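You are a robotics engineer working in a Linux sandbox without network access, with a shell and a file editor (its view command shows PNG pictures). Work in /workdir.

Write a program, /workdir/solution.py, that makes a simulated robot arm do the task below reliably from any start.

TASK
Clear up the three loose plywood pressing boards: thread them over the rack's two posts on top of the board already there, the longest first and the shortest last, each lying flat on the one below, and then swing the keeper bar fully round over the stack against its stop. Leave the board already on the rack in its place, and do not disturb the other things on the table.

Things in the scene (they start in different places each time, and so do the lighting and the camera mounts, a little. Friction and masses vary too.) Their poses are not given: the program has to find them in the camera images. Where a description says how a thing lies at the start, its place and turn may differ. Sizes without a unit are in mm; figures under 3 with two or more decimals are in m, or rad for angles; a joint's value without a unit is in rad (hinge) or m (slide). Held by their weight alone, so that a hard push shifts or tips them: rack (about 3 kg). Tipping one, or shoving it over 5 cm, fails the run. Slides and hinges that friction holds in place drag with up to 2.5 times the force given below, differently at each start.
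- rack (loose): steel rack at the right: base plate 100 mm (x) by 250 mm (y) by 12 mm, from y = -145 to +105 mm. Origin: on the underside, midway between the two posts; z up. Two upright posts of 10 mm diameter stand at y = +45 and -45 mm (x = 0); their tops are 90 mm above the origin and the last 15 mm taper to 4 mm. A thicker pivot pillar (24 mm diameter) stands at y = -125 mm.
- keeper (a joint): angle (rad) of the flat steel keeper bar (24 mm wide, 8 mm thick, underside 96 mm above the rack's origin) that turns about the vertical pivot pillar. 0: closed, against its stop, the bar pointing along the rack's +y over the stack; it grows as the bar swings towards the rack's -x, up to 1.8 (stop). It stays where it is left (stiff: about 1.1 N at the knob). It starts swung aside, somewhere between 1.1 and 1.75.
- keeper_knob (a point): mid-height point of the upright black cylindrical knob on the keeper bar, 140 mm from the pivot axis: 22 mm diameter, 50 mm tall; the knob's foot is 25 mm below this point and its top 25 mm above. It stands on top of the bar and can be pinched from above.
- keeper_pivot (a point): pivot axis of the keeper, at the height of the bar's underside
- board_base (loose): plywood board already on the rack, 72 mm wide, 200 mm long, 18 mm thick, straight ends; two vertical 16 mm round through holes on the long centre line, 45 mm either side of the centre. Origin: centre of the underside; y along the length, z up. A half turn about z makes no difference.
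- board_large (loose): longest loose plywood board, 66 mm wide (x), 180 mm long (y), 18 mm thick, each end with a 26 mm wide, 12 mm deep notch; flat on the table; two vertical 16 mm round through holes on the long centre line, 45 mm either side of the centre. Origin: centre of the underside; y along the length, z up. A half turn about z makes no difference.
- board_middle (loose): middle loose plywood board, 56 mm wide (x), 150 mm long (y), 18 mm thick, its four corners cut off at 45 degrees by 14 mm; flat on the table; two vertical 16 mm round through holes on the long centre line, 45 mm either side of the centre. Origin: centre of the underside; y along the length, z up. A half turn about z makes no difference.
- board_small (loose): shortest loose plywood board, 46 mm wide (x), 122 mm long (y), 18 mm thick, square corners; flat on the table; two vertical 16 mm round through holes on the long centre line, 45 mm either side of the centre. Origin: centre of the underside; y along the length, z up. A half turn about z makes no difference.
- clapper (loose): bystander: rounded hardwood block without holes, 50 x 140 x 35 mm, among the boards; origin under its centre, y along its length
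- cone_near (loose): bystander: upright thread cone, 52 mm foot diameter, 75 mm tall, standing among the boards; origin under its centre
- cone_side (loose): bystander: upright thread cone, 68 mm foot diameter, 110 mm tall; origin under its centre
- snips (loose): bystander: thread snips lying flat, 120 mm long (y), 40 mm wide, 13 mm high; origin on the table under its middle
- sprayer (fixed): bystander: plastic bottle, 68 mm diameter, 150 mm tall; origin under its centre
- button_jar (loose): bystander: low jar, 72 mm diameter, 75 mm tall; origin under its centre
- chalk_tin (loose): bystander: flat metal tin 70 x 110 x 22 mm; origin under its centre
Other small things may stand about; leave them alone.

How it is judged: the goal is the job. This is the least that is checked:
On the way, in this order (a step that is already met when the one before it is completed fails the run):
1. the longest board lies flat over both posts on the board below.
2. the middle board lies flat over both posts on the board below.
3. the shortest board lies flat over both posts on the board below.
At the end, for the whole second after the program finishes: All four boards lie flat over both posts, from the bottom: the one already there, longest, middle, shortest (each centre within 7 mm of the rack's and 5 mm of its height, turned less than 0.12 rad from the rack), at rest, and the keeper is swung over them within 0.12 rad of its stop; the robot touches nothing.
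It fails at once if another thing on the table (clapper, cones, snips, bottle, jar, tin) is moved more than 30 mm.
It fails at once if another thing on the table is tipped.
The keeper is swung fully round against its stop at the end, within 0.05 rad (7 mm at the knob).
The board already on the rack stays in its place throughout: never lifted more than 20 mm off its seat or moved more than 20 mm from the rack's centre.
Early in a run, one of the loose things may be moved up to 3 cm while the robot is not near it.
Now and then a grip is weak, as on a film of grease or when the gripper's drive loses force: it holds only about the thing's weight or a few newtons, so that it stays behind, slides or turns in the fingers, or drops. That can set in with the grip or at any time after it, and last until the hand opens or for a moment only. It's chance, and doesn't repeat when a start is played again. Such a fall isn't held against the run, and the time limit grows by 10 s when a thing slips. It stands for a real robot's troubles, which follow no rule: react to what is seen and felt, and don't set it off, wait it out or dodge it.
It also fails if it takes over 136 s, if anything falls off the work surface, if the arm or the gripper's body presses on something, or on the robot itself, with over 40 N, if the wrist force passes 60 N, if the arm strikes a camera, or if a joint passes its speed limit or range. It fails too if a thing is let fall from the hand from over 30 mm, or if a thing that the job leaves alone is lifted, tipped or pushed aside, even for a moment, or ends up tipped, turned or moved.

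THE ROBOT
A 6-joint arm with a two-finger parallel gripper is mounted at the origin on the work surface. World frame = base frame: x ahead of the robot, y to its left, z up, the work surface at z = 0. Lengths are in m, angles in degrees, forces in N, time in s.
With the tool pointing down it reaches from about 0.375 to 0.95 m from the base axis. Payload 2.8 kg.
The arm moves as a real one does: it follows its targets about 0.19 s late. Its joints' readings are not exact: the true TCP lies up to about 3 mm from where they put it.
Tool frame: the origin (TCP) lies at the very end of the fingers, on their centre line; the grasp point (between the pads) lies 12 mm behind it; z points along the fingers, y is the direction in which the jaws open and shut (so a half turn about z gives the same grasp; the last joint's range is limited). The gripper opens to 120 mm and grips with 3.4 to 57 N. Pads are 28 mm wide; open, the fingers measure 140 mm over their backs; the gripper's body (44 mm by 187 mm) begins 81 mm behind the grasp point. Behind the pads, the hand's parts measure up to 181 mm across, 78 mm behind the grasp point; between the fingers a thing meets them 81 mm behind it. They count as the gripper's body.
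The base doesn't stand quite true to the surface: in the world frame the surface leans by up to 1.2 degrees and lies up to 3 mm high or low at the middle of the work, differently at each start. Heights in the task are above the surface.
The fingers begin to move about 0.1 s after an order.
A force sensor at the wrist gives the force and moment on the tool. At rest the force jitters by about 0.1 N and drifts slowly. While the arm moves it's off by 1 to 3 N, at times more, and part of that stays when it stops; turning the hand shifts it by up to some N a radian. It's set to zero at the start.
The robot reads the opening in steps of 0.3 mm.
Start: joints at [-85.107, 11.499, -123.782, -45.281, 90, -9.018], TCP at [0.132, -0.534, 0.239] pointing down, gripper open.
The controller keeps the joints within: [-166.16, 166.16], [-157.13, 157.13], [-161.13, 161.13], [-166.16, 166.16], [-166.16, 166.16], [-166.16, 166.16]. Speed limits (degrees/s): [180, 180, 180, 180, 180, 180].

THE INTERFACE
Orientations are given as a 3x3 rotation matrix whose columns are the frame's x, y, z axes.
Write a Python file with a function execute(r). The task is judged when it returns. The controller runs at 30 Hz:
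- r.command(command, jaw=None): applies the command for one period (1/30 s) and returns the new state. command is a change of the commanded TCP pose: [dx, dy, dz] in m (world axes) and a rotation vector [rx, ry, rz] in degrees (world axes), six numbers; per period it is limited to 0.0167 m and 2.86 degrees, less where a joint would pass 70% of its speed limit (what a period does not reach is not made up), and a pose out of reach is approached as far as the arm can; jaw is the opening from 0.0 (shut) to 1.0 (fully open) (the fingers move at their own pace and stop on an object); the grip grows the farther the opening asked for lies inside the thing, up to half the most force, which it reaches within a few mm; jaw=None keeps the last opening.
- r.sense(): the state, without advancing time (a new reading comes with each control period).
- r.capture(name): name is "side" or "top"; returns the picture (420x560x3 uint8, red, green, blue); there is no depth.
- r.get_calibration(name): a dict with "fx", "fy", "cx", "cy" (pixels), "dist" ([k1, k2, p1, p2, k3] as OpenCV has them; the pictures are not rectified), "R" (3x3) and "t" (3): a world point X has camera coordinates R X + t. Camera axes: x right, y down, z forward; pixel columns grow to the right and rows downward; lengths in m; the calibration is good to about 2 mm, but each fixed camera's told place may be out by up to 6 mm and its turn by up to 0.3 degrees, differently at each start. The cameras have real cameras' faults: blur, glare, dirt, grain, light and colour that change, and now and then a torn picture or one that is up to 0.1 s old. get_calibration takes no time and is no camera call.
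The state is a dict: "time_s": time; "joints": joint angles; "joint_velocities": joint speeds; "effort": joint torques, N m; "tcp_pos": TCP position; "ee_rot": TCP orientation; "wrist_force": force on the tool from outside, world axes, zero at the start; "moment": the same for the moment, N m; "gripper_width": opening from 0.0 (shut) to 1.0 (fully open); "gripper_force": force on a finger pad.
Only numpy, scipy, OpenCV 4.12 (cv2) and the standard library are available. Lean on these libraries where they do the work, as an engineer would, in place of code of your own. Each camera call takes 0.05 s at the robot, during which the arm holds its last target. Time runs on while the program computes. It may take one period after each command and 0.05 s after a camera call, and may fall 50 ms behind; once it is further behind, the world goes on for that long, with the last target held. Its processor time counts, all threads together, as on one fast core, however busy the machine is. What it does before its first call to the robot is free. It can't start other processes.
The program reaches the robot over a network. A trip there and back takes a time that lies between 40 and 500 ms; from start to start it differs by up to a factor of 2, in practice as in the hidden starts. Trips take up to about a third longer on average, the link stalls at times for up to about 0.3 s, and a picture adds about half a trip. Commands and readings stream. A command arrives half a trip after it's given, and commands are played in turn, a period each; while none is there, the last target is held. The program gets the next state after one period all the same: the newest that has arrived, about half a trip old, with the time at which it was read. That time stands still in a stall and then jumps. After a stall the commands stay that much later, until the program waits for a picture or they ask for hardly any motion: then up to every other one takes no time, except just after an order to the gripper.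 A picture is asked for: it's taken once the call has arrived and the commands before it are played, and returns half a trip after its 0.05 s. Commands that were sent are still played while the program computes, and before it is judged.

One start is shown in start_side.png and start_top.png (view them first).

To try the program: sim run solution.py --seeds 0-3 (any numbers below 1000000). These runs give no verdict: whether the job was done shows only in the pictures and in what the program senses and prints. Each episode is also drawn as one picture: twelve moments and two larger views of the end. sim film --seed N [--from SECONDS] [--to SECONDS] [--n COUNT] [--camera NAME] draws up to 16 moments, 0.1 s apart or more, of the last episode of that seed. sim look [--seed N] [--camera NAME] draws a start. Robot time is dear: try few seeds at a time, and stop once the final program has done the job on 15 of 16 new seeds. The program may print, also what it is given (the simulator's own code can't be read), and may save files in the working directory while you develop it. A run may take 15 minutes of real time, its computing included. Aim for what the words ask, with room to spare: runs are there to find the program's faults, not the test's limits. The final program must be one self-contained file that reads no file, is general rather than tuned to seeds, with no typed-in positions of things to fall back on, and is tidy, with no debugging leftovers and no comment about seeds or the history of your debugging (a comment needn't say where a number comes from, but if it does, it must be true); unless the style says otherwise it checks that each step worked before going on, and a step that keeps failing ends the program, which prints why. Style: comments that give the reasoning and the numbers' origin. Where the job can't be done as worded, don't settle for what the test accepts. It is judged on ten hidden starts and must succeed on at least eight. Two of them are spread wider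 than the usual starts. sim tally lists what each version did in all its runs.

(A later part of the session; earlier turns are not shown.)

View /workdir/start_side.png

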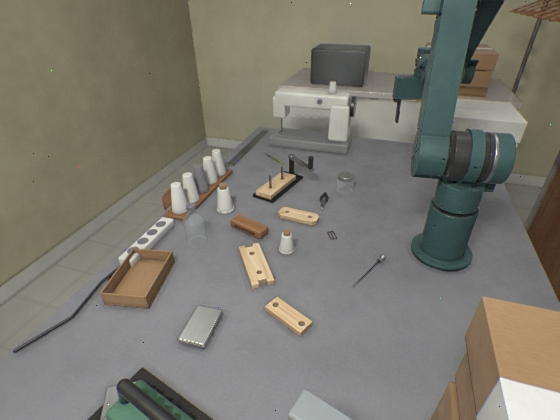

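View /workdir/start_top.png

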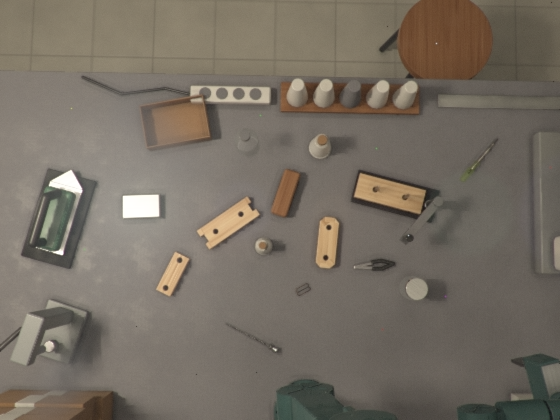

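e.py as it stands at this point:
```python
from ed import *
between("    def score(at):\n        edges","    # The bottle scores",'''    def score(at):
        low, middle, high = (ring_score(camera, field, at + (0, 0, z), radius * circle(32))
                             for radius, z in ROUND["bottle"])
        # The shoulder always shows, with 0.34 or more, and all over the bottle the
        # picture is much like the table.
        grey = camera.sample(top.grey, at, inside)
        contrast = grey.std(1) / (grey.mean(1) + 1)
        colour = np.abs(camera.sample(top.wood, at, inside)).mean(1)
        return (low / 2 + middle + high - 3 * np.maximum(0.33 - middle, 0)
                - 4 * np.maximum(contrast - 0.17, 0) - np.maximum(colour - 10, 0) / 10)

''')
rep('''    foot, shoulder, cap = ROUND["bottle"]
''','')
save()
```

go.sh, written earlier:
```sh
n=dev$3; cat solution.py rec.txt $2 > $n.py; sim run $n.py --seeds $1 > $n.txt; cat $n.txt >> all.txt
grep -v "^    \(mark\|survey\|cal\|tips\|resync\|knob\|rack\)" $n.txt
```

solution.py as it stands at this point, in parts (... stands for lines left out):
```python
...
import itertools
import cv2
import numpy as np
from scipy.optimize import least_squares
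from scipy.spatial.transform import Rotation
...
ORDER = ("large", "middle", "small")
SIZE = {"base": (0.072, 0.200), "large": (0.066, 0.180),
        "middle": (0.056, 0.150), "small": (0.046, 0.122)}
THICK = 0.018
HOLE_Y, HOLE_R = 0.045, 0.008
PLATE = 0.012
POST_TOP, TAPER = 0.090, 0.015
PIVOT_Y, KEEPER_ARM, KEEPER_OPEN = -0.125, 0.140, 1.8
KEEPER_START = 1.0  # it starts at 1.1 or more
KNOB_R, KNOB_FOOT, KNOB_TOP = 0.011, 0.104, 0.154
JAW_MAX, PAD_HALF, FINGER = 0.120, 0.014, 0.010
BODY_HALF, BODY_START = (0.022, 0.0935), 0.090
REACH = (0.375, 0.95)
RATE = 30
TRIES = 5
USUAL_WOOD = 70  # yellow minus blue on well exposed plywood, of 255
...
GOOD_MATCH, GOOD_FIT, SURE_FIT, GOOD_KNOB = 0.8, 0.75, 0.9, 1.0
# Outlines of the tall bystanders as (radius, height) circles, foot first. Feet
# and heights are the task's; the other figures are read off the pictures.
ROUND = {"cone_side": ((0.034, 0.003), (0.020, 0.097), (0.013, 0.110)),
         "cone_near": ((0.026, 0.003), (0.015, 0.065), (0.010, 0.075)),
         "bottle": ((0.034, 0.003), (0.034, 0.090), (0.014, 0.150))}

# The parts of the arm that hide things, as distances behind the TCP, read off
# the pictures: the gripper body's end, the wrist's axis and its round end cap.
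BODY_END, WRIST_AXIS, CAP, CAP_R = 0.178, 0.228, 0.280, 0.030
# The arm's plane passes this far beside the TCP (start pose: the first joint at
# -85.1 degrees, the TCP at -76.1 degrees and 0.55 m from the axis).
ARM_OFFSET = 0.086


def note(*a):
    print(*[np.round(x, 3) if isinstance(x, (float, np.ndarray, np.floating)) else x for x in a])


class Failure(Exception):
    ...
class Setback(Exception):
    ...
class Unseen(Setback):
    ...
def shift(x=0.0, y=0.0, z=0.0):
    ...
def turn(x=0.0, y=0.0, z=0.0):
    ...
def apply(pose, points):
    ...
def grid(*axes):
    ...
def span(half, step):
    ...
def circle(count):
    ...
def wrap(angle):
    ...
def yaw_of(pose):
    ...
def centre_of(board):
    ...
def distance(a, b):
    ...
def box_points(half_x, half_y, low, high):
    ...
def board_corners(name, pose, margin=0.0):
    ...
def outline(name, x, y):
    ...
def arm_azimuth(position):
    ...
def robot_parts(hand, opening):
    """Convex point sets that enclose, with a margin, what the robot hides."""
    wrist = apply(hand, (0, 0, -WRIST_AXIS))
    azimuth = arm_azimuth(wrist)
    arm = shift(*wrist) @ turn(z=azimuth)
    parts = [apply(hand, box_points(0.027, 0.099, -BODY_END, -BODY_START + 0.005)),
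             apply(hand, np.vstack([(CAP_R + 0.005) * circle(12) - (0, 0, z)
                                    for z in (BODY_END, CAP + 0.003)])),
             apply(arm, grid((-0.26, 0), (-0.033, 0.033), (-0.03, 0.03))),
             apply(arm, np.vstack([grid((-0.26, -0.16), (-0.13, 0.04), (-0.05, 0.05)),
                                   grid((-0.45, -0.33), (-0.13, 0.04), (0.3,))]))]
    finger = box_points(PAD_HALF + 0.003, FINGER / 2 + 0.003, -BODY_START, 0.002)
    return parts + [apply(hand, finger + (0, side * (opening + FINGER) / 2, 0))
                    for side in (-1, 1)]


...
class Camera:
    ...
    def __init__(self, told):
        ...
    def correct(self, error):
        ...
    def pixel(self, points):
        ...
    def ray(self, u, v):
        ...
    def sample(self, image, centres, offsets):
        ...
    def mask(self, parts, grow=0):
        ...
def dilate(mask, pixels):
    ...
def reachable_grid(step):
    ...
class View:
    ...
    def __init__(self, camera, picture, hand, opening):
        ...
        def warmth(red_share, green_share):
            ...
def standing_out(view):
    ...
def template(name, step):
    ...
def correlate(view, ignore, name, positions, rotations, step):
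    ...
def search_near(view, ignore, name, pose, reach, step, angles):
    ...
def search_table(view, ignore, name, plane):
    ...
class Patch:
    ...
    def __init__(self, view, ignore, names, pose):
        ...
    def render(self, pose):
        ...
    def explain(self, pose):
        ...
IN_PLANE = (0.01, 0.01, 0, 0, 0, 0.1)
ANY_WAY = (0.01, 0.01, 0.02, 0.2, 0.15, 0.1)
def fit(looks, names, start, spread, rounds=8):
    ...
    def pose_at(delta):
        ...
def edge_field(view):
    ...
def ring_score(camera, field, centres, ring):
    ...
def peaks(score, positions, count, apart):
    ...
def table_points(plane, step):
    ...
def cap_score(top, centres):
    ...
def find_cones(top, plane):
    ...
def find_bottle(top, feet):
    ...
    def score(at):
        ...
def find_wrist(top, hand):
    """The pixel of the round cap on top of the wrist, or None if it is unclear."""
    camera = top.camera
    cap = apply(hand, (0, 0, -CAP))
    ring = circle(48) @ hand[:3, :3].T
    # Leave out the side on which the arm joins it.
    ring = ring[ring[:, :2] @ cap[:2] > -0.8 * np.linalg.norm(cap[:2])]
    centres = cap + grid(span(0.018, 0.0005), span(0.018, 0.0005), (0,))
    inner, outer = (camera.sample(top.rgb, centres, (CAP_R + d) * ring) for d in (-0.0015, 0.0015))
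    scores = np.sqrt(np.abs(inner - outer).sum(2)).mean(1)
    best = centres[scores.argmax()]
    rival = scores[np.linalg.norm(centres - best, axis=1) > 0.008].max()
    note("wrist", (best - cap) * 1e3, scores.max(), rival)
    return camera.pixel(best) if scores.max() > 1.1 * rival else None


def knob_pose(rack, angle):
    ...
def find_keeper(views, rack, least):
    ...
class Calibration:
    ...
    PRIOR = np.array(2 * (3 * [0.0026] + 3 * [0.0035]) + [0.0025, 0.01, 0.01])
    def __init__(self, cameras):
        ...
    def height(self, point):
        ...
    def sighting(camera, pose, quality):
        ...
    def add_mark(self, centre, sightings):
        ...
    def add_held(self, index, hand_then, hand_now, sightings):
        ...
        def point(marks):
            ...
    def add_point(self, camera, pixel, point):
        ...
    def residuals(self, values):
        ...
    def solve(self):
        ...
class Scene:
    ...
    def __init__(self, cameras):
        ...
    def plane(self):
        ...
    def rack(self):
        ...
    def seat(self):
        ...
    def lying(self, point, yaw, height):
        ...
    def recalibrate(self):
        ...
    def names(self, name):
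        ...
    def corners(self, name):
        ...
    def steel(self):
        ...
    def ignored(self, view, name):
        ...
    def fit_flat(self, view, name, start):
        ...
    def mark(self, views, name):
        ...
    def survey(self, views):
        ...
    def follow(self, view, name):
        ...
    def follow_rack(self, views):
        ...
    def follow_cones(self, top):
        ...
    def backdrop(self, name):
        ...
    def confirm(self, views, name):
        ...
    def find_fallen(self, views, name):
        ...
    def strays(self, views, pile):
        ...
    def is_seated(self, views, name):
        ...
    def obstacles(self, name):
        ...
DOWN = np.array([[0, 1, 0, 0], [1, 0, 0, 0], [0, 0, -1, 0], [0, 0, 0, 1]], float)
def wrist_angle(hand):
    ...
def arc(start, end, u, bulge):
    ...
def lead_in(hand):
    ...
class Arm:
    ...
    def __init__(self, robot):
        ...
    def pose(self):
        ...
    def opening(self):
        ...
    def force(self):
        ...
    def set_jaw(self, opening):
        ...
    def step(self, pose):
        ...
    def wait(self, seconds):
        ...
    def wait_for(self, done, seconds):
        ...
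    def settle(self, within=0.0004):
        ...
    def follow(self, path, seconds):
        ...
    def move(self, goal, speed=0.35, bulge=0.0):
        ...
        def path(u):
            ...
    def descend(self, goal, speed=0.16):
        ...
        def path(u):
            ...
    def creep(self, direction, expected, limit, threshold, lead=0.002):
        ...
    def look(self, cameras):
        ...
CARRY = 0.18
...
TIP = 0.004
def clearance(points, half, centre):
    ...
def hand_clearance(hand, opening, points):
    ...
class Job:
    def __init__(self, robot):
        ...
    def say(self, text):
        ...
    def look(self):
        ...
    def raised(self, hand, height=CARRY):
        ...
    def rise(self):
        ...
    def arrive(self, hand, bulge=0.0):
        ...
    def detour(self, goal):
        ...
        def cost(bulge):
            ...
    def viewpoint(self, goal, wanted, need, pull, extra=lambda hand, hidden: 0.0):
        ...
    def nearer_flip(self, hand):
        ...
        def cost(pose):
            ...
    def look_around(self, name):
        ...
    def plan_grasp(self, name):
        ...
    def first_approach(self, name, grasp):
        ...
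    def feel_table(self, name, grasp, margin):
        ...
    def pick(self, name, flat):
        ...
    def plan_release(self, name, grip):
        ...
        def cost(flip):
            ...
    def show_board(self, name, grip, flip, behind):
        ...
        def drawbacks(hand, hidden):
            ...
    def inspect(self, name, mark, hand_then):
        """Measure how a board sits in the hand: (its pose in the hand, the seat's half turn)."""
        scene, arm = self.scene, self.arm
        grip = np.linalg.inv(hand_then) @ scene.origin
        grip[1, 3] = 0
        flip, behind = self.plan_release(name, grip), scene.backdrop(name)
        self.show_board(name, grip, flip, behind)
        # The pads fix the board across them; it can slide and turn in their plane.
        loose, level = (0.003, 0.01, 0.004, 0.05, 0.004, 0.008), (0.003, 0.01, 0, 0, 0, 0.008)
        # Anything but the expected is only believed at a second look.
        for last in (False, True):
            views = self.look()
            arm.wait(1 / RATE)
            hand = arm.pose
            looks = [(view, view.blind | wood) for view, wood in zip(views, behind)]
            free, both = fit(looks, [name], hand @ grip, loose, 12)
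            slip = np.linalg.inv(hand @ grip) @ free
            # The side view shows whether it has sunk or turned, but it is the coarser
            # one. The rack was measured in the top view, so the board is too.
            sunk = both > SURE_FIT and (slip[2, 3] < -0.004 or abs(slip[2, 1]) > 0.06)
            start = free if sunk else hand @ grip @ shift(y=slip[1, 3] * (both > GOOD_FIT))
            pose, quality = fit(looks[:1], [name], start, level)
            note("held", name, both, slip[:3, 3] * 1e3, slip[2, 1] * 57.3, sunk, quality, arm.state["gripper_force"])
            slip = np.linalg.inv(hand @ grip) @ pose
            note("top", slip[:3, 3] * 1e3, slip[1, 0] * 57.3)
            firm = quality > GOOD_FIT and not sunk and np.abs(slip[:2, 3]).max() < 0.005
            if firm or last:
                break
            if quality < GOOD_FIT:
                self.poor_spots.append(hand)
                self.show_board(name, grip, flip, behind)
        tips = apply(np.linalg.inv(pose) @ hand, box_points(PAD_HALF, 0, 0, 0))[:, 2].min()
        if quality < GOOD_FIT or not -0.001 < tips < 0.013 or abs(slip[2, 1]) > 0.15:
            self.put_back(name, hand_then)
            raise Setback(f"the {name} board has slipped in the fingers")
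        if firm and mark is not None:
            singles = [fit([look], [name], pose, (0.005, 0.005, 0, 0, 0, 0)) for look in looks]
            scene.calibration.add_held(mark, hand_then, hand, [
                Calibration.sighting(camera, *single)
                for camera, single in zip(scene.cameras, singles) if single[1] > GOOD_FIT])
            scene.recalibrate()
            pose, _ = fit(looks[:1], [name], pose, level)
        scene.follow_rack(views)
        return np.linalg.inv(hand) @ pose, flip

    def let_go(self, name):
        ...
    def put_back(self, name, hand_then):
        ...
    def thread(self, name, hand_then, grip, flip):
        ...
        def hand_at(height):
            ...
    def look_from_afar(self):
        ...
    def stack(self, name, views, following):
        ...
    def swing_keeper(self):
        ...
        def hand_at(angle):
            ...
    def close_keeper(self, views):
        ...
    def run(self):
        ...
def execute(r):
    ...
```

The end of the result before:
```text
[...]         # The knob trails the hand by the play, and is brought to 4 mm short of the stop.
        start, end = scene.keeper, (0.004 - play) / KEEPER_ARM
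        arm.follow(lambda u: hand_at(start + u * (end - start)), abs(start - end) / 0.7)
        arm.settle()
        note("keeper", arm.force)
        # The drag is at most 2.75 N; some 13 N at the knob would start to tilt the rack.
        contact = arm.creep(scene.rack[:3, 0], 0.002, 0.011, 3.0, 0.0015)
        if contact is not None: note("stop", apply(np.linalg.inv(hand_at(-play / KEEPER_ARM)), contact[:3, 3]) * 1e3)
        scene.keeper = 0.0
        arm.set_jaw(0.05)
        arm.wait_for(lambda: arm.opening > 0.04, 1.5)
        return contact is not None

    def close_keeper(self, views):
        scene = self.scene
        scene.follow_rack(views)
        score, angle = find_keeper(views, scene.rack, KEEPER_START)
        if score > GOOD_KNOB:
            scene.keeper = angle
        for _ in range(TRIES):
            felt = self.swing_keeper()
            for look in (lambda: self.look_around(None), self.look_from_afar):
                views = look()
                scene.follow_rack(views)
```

```bash
cd /workdir && sed -n 1498,1540p solution.py; cat rec.txt go.sh off.py; ls; ls data | head -50; ls -t *.py | head
```

```text
            for look in (lambda: self.look_around(None), self.look_from_afar):
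                views = look()
                scene.follow_rack(views)
                score, scene.keeper = find_keeper(views, scene.rack, -0.05)
                if score > GOOD_KNOB:
                    break
            else:
                raise Failure("the keeper is not to be seen after its swing")
            # The pictures are only good to about 0.03 rad; they show that the knob
            # came along, and the felt stop shows that it went all the way.
            if felt and scene.keeper < 0.06:
                self.say("the keeper is against its stop")
                return
        raise Failure(f"the keeper did not reach its stop in {TRIES} tries")

    def run(self):
        for attempt in range(TRIES):
            try:
                self.scene.survey(self.look())
                break
            except Unseen as setback:
                if attempt == TRIES - 1:
                    raise Failure(setback) from None
        views = self.look_around(ORDER[0])
        for name, following in zip(ORDER, ORDER[1:] + (None,)):
            views = self.stack(name, views, following)
        self.close_keeper(views)


def execute(r):
    job = Job(r)
    try:
        job.run()
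        job.say("done")
    except (Failure, Setback) as failure:
        job.say(f"stopped: {failure}")


_execute = execute
def execute(r):
    import pickle, time, zlib, traceback
    np.set_printoptions(suppress=True, linewidth=250)
    class Rec:
        def __init__(s): s.log=[]; s.pics=[]; s.cal={}; s.jaw=None
        def command(s,c,jaw=None):
            st=r.command(c,FAULT(s,jaw)); s.log.append((c,jaw,st)); return st
        def sense(s): return r.sense()
        def capture(s,n):
            i=r.capture(n); s.pics.append((n,i,r.sense())); return i
        def get_calibration(s,n): s.cal[n]=r.get_calibration(n); return s.cal[n]
    R=Rec(); t=time.process_time()
    try: _execute(R)
    except Exception: print(traceback.format_exc())
    finally: save(R)
def save(R):
    import pickle,zlib
    tag='%06x'%(zlib.crc32(R.cal['top']['t'].tobytes())&0xffffff); print('REC',tag)
    pickle.dump((R.log,R.pics,R.cal),open('data/r_%s.pkl'%tag,'wb'))
def FAULT(s,jaw): return jaw
n=dev$3; cat solution.py rec.txt $2 > $n.py; sim run $n.py --seeds $1 > $n.txt; cat $n.txt >> all.txt
grep -v "^    \(mark\|survey\|cal\|tips\|resync\|knob\|rack\)" $n.txt
import pickle,glob,numpy as np
import solution as S
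from solution import *
np.set_printoptions(suppress=True,linewidth=220,precision=2)
def pose(s):
    H=np.eye(4); H[:3,:3]=s['ee_rot']; H[:3,3]=s['tcp_pos']; return H
def load(t):
    log,pics,cal=pickle.load(open('data/r_%s.pkl'%t,'rb')); sc=Scene([Camera(cal[n]) for n in('top','side')])
    def V(k):
        s=pics[2*k+1][2]; return [View(c,pics[2*k+i][1],pose(s),s['gripper_width']*.12) for i,c in enumerate(sc.cameras)]
    return sc,V,[p[2] for p in pics[1::2]]
def quiet(): S.note=lambda *a:None
all.txt
data
dev.py
deva.py
deva.txt
devb.py
devb.txt
devc.py
devc.txt
devd.py
devd.txt
e.py
ed.py
exp1.py
f1.txt
f2.txt
f3.txt
f4.txt
f5.txt
f6.txt
fault.txt
go.sh
hook.txt
last.txt
lg.py
looks
oa.txt
ob.txt
oc.txt
od.txt
off.py
part1.py
part2.py
pics
probe.py
rec.txt
s.png
sol_v1.py
solution.py
start_side.png
start_top.png
t.png
t1.py
tear.py
v.py
v2.py
v3.py
vis.py
e1.pkl
p_1799220276120891906.pkl
p_1799220278593623940.pkl
p_1799220279350020015.pkl
p_1799220279494092092.pkl
r_0c8769.pkl
r_27f80c.pkl
r_2bdbd9.pkl
r_38464b.pkl
r_4de231.pkl
r_4e76db.pkl
r_655166.pkl
r_8ca6f1.pkl
r_ad3d15.pkl
r_b5f5cf.pkl
r_bb9fc6.pkl
r_e815c4.pkl
r_e85057.pkl
r_f96256.pkl
v.py
deva.py
devb.py
devc.py
devd.py
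solution.py
e.py
v3.py
sol_v1.py
dev.py
```

```bash
cd /workdir && cat v.py; cp solution.py sol_v2.py; cat ed.py
```

```text
from off import *
quiet(); D=[]
for f in sorted(glob.glob('data/r_*.pkl')):
    sc,V,St=load(f[7:13])
    if len(St)>4: D.append((sc.top,[(pose(s),V(k)[0].rgb) for k,s in enumerate(St) if k and abs(s['tcp_pos'][1])<.42]))
def det(cam,H,rgb,rings):
    cap=apply(H,(0,0,-.28)); ring=circle(48)@H[:3,:3].T; ring=ring[ring[:,:2]@cap[:2]>-.8*np.linalg.norm(cap[:2])]
    C=cap+grid(span(.02,.001),span(.02,.001),(0,)); x=0
    for r,dz in rings:
        i,o=(cam.sample(rgb,C+dz*H[:3,2],(r+d)*ring) for d in(-.0015,.0015)); x=x+np.sqrt(np.abs(i-o).sum(2)).mean(1)
    b=C[x.argmax()]; return cam.pixel(b),x.max()/x[np.linalg.norm(C-b,axis=1)>.008].max()
for rings in([(.03,0)],[(.031,0)],[(.0275,0),(.031,.004)],[(.0275,0),(.031,.008)],[(.028,0),(.031,.004),(.031,.012)]):
    for c,_ in D: c.correct(np.zeros(6))
    obs=[(i,c,H,*det(c,H,rgb,rings)) for i,(c,L) in enumerate(D) for H,rgb in L]; n=len(obs); obs=[o for o in obs if o[4]>1.1]
    def res(x):
        for i,(c,_) in enumerate(D): c.correct(x[1+6*i:7+6*i])
        return np.r_[np.ravel([(c.pixel(apply(H,(0,0,-.28-x[0])))-px)*2.1 for i,c,H,px,_ in obs]),x[1:]/np.tile([.0026]*3+[.0035]*3,len(D))]
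    o=least_squares(res,np.zeros(1+6*len(D)),loss='soft_l1',x_scale=.003,max_nfev=8); r=res(o.x)[:2*len(obs)].reshape(-1,2)
    print(rings,n,len(obs),'dh',o.x[0]*1e3,r.std(0),np.abs(r).max(0),'mean cam dz',o.x[6::6].mean()*1e3)
s=open('/workdir/solution.py').read()
def rep(a,b,n=1):
    global s
    assert s.count(a)>=1,a
    assert n==0 or s.count(a)==n,(s.count(a),a)
    s=s.replace(a,b)
def between(a,b,new):
    global s
    i=s.index(a); j=s.index(b,i); s=s[:i]+new+s[j:]
def save(): open('/workdir/solution.py','w').write(s)
```

```bash
cd /workdir && cat > e.py <<'EOF'
from ed import *
rep('''# the pictures: the gripper body's end, the wrist's axis and its round end cap.
BODY_END, WRIST_AXIS, CAP, CAP_R = 0.178, 0.228, 0.280, 0.030
''','''# the pictures: the gripper body's end, the wrist's axis and its round end cap.
BODY_END, WRIST_AXIS, CAP = 0.178, 0.228, 0.279
# The cap is chamfered, so two circles show: (radius, depth below its top).
CAP_RINGS = ((0.0275, 0.0), (0.031, 0.008))
''')
rep('''apply(hand, np.vstack([(CAP_R + 0.005) * circle(12) - (0, 0, z)
                                    for z in (BODY_END, CAP + 0.003)])),''','''apply(hand, np.vstack([0.035 * circle(12) - (0, 0, z)
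                                    for z in (BODY_END, CAP + 0.004)])),''')
between('''    centres = cap + grid(span(0.018''','''    best = centres[scores.argmax()]''','''    centres = cap + grid(span(0.022, 0.001), span(0.022, 0.001), (0,))
    scores = 0
    for radius, depth in CAP_RINGS:
        inner, outer = (camera.sample(top.rgb, centres + depth * hand[:3, 2], (radius + d) * ring)
                        for d in (-0.0015, 0.0015))
        scores = scores + np.sqrt(np.abs(inner - outer).sum(2)).mean(1)
''')
rep('''            firm = quality > GOOD_FIT and not sunk and np.abs(slip[:2, 3]).max() < 0.005
''','''            # The jaws centre it across; along it, the cameras' error at the pick remains.
            firm = quality > GOOD_FIT and not sunk and (np.abs(slip[:2, 3]) < (0.005, 0.008)).all()
''')
save()
EOF
python3 e.py && cp solution.py sol_v3.py && sh go.sh 11,14,103,108 "" a; grep -E "wrist|^seed|REC" deva.txt
```

```text
seed 11: ran (93.34 s, 1.16 s of it while the program computed)
  peaks (forces smoothed over 0.04 s; joint_speed as a share of its limit): {'wrist_N': 18.62, 'joint_speed': 0.46}
  printed:
    confirm large 0.986 0.022
    grasp large body 0.087 fingers 0.066 open 0.09 lean 0.0 along 0.0
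    wrist [0. 1. 0.] 17.513 11.769
    hover 0.98 [ 0.26  -0.013 -0.   ]
    touch -2.066
    grip 65.908 28.48 [-0.412  0.064 -0.733]
      16.6 s  holding the large board
    spot [0.056 0.212]
    held large 0.958 [ 0.639 -1.153 -0.331] 0.059 False 0.99 28.479
    top [ 0.653 -1.207 -0.   ] -0.188
    low [ 0.06  -0.373 -1.457] 28.479
    seat [ 0.455 -0.623  0.592]
    seated large [0, 0] [92.393 12.203]
      32.1 s  the large board is on the pile
    confirm middle 0.98 0.0
    grasp middle body 0.018 fingers 0.019 open 0.08 lean 0.0 along 0.0
    touch -1.404
    grip 55.835 28.383 [ 0.382 -0.07   0.047]
      40.2 s  holding the middle board
    spot [-0.098  0.027]
    held middle 0.935 [-0.17  -0.166  3.132] -2.44 False 0.983 28.375
    top [-0.263 -0.002  0.   ] 0.086
    low [-0.217 -0.444 -0.233] 28.376
    seat [ 0.276 -0.449  0.409]
    seated middle [0, 0] [45.332  6.694]
      57.0 s  the middle board is on the pile
    confirm small 0.994 0.0
    grasp small body 0.076 fingers 0.041 open 0.07 lean 0.0 along 0.0
    touch -0.479
    grip 45.761 28.449 [ 0.262  0.372 -0.208]
      64.9 s  holding the small board
    spot [-0.077  0.062]
    held small 0.927 [ 0.39  -1.998  1.277] -0.04 False 0.954 28.448
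    top [ 0.422 -1.672 -0.   ] -0.163
    low [ 0.307  0.331 -0.252] 28.448
    seat [ 0.274 -0.447 -0.082]
    seated small [0, 0] [30.333  9.041]
      80.5 s  the small board is on the pile
    keeper [-2.596 -0.56  -1.416]
    stop [ 0.206 -0.015  0.035]
      91.8 s  the keeper is against its stop
      91.8 s  done
    REC 27f80c
seed 14: ran (99.88 s, 1.1 s of it while the program computed)
  peaks (forces smoothed over 0.04 s; joint_speed as a share of its limit): {'wrist_N': 23.57, 'joint_speed': 0.41}
  printed:
    confirm large 0.999 0.0
    grasp large body 0.019 fingers 0.018 open 0.09 lean 0.0 along 0.0
    wrist [-1.  2.  0.] 13.231 10.139
    hover 0.993 [ 0.15   0.646 -0.004]
    touch -1.094
    grip 65.908 28.489 [ 0.195  0.064 -0.608]
      17.2 s  holding the large board
    spot [0.071 0.17 ]
    held large 0.979 [ 0.997  0.535 -0.117] 0.239 False 0.994 28.489
    top [1.186 0.52  0.   ] 0.089
    low [-0.187 -0.104 -1.313] 28.488
    seat [ 0.04  -0.216 -0.717]
    seated large [0, 0] [27.417 10.083]
      34.3 s  the large board is on the pile
    confirm middle 0.995 0.0
    grasp middle body 1.0 fingers 1.0 open 0.08 lean 0.0 along 0.0
    touch 0.724
    grip 55.835 28.508 [ 0.148 -0.036 -0.041]
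      42.3 s  holding the middle board
    spot [0.071 0.079]
    held middle 0.971 [0.302 0.159 1.529] -1.211 False 0.995 28.5
    top [0.31  0.211 0.   ] -0.456
    low [ 0.319 -0.079 -0.748] 28.5
    seat [ 0.229 -0.407 -0.166]
    seated middle [0, 0] [15.547 12.313]
      58.8 s  the middle board is on the pile
    confirm small 0.996 0.015
    grasp small body 0.015 fingers 0.028 open 0.07 lean 0.48 along -0.008
    touch -2.107
    grip 46.049 2.934 [ 0.193 -0.265 -0.603]
      67.4 s  holding the small board
    spot [ 0.094 -0.015]
    held small 0.946 [ 0.976  0.258 -0.422] 0.24 False 0.979 28.47
    top [ 0.723  0.114 -0.   ] -0.031
    low [-0.438  0.072 -0.371] 28.469
    seat [ 0.169 -0.357 -0.415]
    seated small [0, 0] [14.139  9.216]
      83.9 s  the small board is on the pile
    keeper [-1.053 -0.569 -1.136]
    stop [-0.048 -0.459  0.336]
      98.2 s  the keeper is against its stop
      98.2 s  done
    REC 0c8769
seed 103: ran (100.72 s, 1.12 s of it while the program computed)
  peaks (forces smoothed over 0.04 s; joint_speed as a share of its limit): {'wrist_N': 22.96, 'joint_speed': 0.42}
  printed:
    confirm large 0.973 0.0
    grasp large body 0.094 fingers 0.116 open 0.09 lean 0.0 along 0.0
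    wrist [-5.  6.  0.] 15.929 11.814
    hover 0.988 [-0.273 -0.43  -0.003]
    touch -2.003
    grip 65.908 28.502 [-0.067 -0.009  0.132]
      18.1 s  holding the large board
    spot [-0.165  0.14 ]
    held large 0.987 [ 1.024  1.922 -2.642] 1.652 False 0.994 28.5
    top [1.058 1.832 0.   ] -0.151
    low [ 0.042 -0.177 -1.377] 28.5
    seat [ 0.329 -0.632  3.665]
    seated large [0, 0] [18.73   7.321]
      34.9 s  the large board is on the pile
    confirm middle 0.969 0.0
    grasp middle body 1.0 fingers 1.0 open 0.08 lean 0.0 along 0.0
    touch -0.443
    grip 55.835 28.499 [0.158 0.337 0.39 ]
      42.9 s  holding the middle board
    spot [0.069 0.068]
    held middle 0.979 [2.41  4.225 0.778] 0.305 False 0.995 28.497
    top [2.561 4.116 0.   ] -0.314
    low [-0.194 -0.272 -0.823] 28.497
    seat [ 0.221 -0.311  0.265]
    seated middle [0, 0] [11.189  9.441]
      60.4 s  the middle board is on the pile
    confirm small 0.987 0.026
    grasp small body 0.083 fingers 0.109 open 0.07 lean 0.0 along 0.0
    touch 0.267
    grip 45.761 28.499 [ 0.568  0.093 -0.576]
      68.5 s  holding the small board
    spot [0.07  0.067]
    held small 0.989 [-1.073 -0.822  0.503] -0.683 False 0.991 28.498
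    top [-1.152 -0.586  0.   ] -0.116
    low [-0.007 -0.092 -1.191] 28.499
    seat [ 0.457 -0.455  0.467]
    seated small [0, 0] [16.03 12.06]
      85.5 s  the small board is on the pile
    keeper [-1.244 -1.202 -1.117]
    stop [0.161 0.204 0.306]
      99.1 s  the keeper is against its stop
      99.1 s  done
    REC 38464b
seed 108: ran (97.03 s, 1.18 s of it while the program computed)
  peaks (forces smoothed over 0.04 s; joint_speed as a share of its limit): {'wrist_N': 21.49, 'joint_speed': 0.48}
  printed:
    confirm large 0.997 0.0
    grasp large body 0.023 fingers 0.01 open 0.084 lean 0.0 along 0.0
    wrist [ 3. -2.  0.] 13.304 10.85
    hover 0.988 [ 0.247 -0.463 -0.003]
    touch 1.404
    grip 65.908 28.572 [ 0.699 -0.325  0.086]
      17.4 s  holding the large board
    spot [0.101 0.185]
    held large 0.962 [-0.54  -1.338 -1.291] -0.613 False 0.994 28.479
    top [-0.669 -1.157  0.   ] -0.182
    low [ 0.255 -0.425 -0.793] 28.479
    seat [ 0.294 -0.121  1.485]
    seated large [0, 1] [61.563  9.929]
      34.0 s  the large board is on the pile
    confirm middle 0.999 0.025
    grasp middle body 0.106 fingers 0.105 open 0.08 lean 0.0 along 0.0
    touch -0.187
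    grip 56.123 4.012 [-0.157 -0.348  0.47 ]
      41.8 s  holding the middle board
    spot [-0.093  0.056]
    held middle 0.967 [ 0.484  0.049 -0.505] -0.068 False 0.998 28.467
    top [0.509 0.042 0.   ] -0.048
    low [ 0.152 -0.347 -0.424] 28.466
    seat [ 0.194 -0.116  1.156]
    seated middle [0, 0] [31.473  8.203]
      57.6 s  the middle board is on the pile
    confirm small 0.998 0.0
    grasp small body 0.132 fingers 0.149 open 0.07 lean 0.0 along 0.0
    touch 0.006
    grip 45.761 28.482 [ 0.334 -0.346  0.26 ]
      65.6 s  holding the small board
    spot [-0.093  0.056]
    held small 0.965 [-0.123  0.325 -1.766] 0.839 False 0.998 28.48
    top [-0.082  0.295 -0.   ] 0.021
    low [ 0.084 -0.796 -0.427] 28.481
    seat [ 0.514 -0.364  0.509]
    seated small [0, 0] [28.91   7.928]
      81.5 s  the small board is on the pile
    keeper [-2.449 -1.12  -2.409]
    stop [ 0.045 -1.174 -0.037]
      95.4 s  the keeper is against its stop
      95.4 s  done
    REC 7031ef
seed 11 drawn, picture: /workdir/pics/film_32_11.png
seed 14 drawn, picture: /workdir/pics/film_32_14.png
seed 103 drawn, picture: /workdir/pics/film_32_103.png
seed 108 drawn, picture: /workdir/pics/film_32_108.png
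4 run
seed 11: ran (93.34 s, 1.16 s of it while the program computed)
  peaks (forces smoothed over 0.04 s; joint_speed as a share of its limit): {'wrist_N': 18.62, 'joint_speed': 0.46}
    wrist [0. 1. 0.] 17.513 11.769
    REC 27f80c
seed 14: ran (99.88 s, 1.1 s of it while the program computed)
  peaks (forces smoothed over 0.04 s; joint_speed as a share of its limit): {'wrist_N': 23.57, 'joint_speed': 0.41}
    wrist [-1.  2.  0.] 13.231 10.139
    REC 0c8769
seed 103: ran (100.72 s, 1.12 s of it while the program computed)
  peaks (forces smoothed over 0.04 s; joint_speed as a share of its limit): {'wrist_N': 22.96, 'joint_speed': 0.42}
    wrist [-5.  6.  0.] 15.929 11.814
    REC 38464b
seed 108: ran (97.03 s, 1.18 s of it while the program computed)
  peaks (forces smoothed over 0.04 s; joint_speed as a share of its limit): {'wrist_N': 21.49, 'joint_speed': 0.48}
    wrist [ 3. -2.  0.] 13.304 10.85
    REC 7031ef
seed 11 drawn, picture: /workdir/pics/film_32_11.png
seed 14 drawn, picture: /workdir/pics/film_32_14.png
seed 103 drawn, picture: /workdir/pics/film_32_103.png
seed 108 drawn, picture: /workdir/pics/film_32_108.png
```

View /workdir/pics/film_32_14.png

```bash
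cd /workdir && sim tally | tail -30; awk 'length>100{print FILENAME":"NR": "length}' solution.py; grep -n "note(" solution.py | wc -l; python3 -m pyflakes --version; python3 -m pylint --version
```

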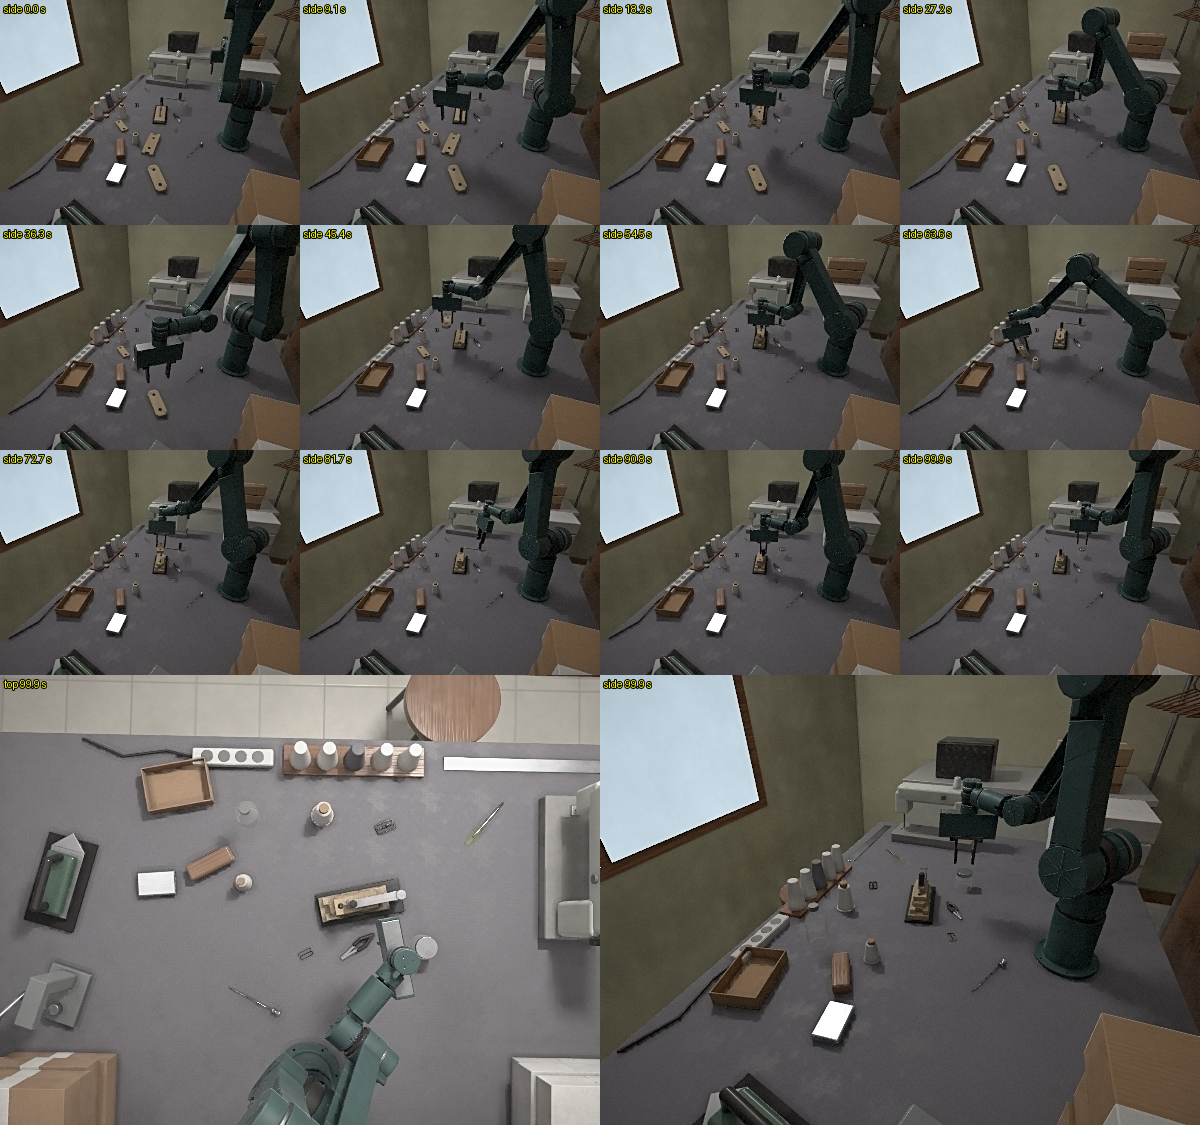

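```text
versions 1-2: 5 runs
version 3, dev.py: 2 runs, on seeds 0-1; peak wrist force 2 N, highest fall 0 mm, largest shift of a thing to be left alone 0 mm
version 4, dev.py: 1 runs, on seeds 0; peak wrist force 22 N, highest fall 0 mm, largest shift of a thing to be left alone 0 mm
version 5, dev.py: 4 runs, on seeds 11,14,18,21; peak wrist force 20 N, highest fall 0 mm, largest shift of a thing to be left alone 0 mm
version 6, dev.py: 8 runs, on seeds 100-107; peak wrist force 23 N, highest fall 0 mm, largest shift of a thing to be left alone 0 mm
version 7, devc.py: 1 runs, on seeds 101; peak wrist force 17 N, highest fall 54 mm, largest shift of a thing to be left alone 0 mm
version 8, deva.py: 2 runs, on seeds 102,104; peak wrist force 24 N, highest fall 0 mm, largest shift of a thing to be left alone 0 mm
version 9, devb.py: 1 runs, on seeds 100; peak wrist force 22 N, highest fall 150 mm, largest shift of a thing to be left alone 0 mm
version 10, deva.py: 1 runs, on seeds 105; peak wrist force 25 N, highest fall 58 mm, largest shift of a thing to be left alone 0 mm
version 11, devd.py: 1 runs, on seeds 107; peak wrist force 22 N, highest fall 122 mm, largest shift of a thing to be left alone 3 mm
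version 12, devb.py: 1 runs, on seeds 103; peak wrist force 20 N, highest fall 70 mm, largest shift of a thing to be left alone 0 mm
version 13, devc.py: 1 runs, on seeds 106; peak wrist force 21 N, highest fall 0 mm, largest shift of a thing to be left alone 0 mm
version 14, deva.py: 4 runs, on seeds 11,14,103,108; peak wrist force 24 N, highest fall 0 mm, largest shift of a thing to be left alone 0 mm
The program as it stands hasn't run.
solution.py:427: 101
solution.py:572: 190
solution.py:697: 105
solution.py:782: 108
solution.py:972: 102
solution.py:1006: 101
solution.py:1140: 101
solution.py:1164: 104
solution.py:1204: 110
solution.py:1211: 101
solution.py:1220: 108
solution.py:1315: 104
solution.py:1325: 105
solution.py:1358: 117
solution.py:1422: 112
solution.py:1455: 102
solution.py:1472: 102
solution.py:1490: 117
25
4.1.0 Python 3.13.15 on Linux
python3.13: No module named pylint
```

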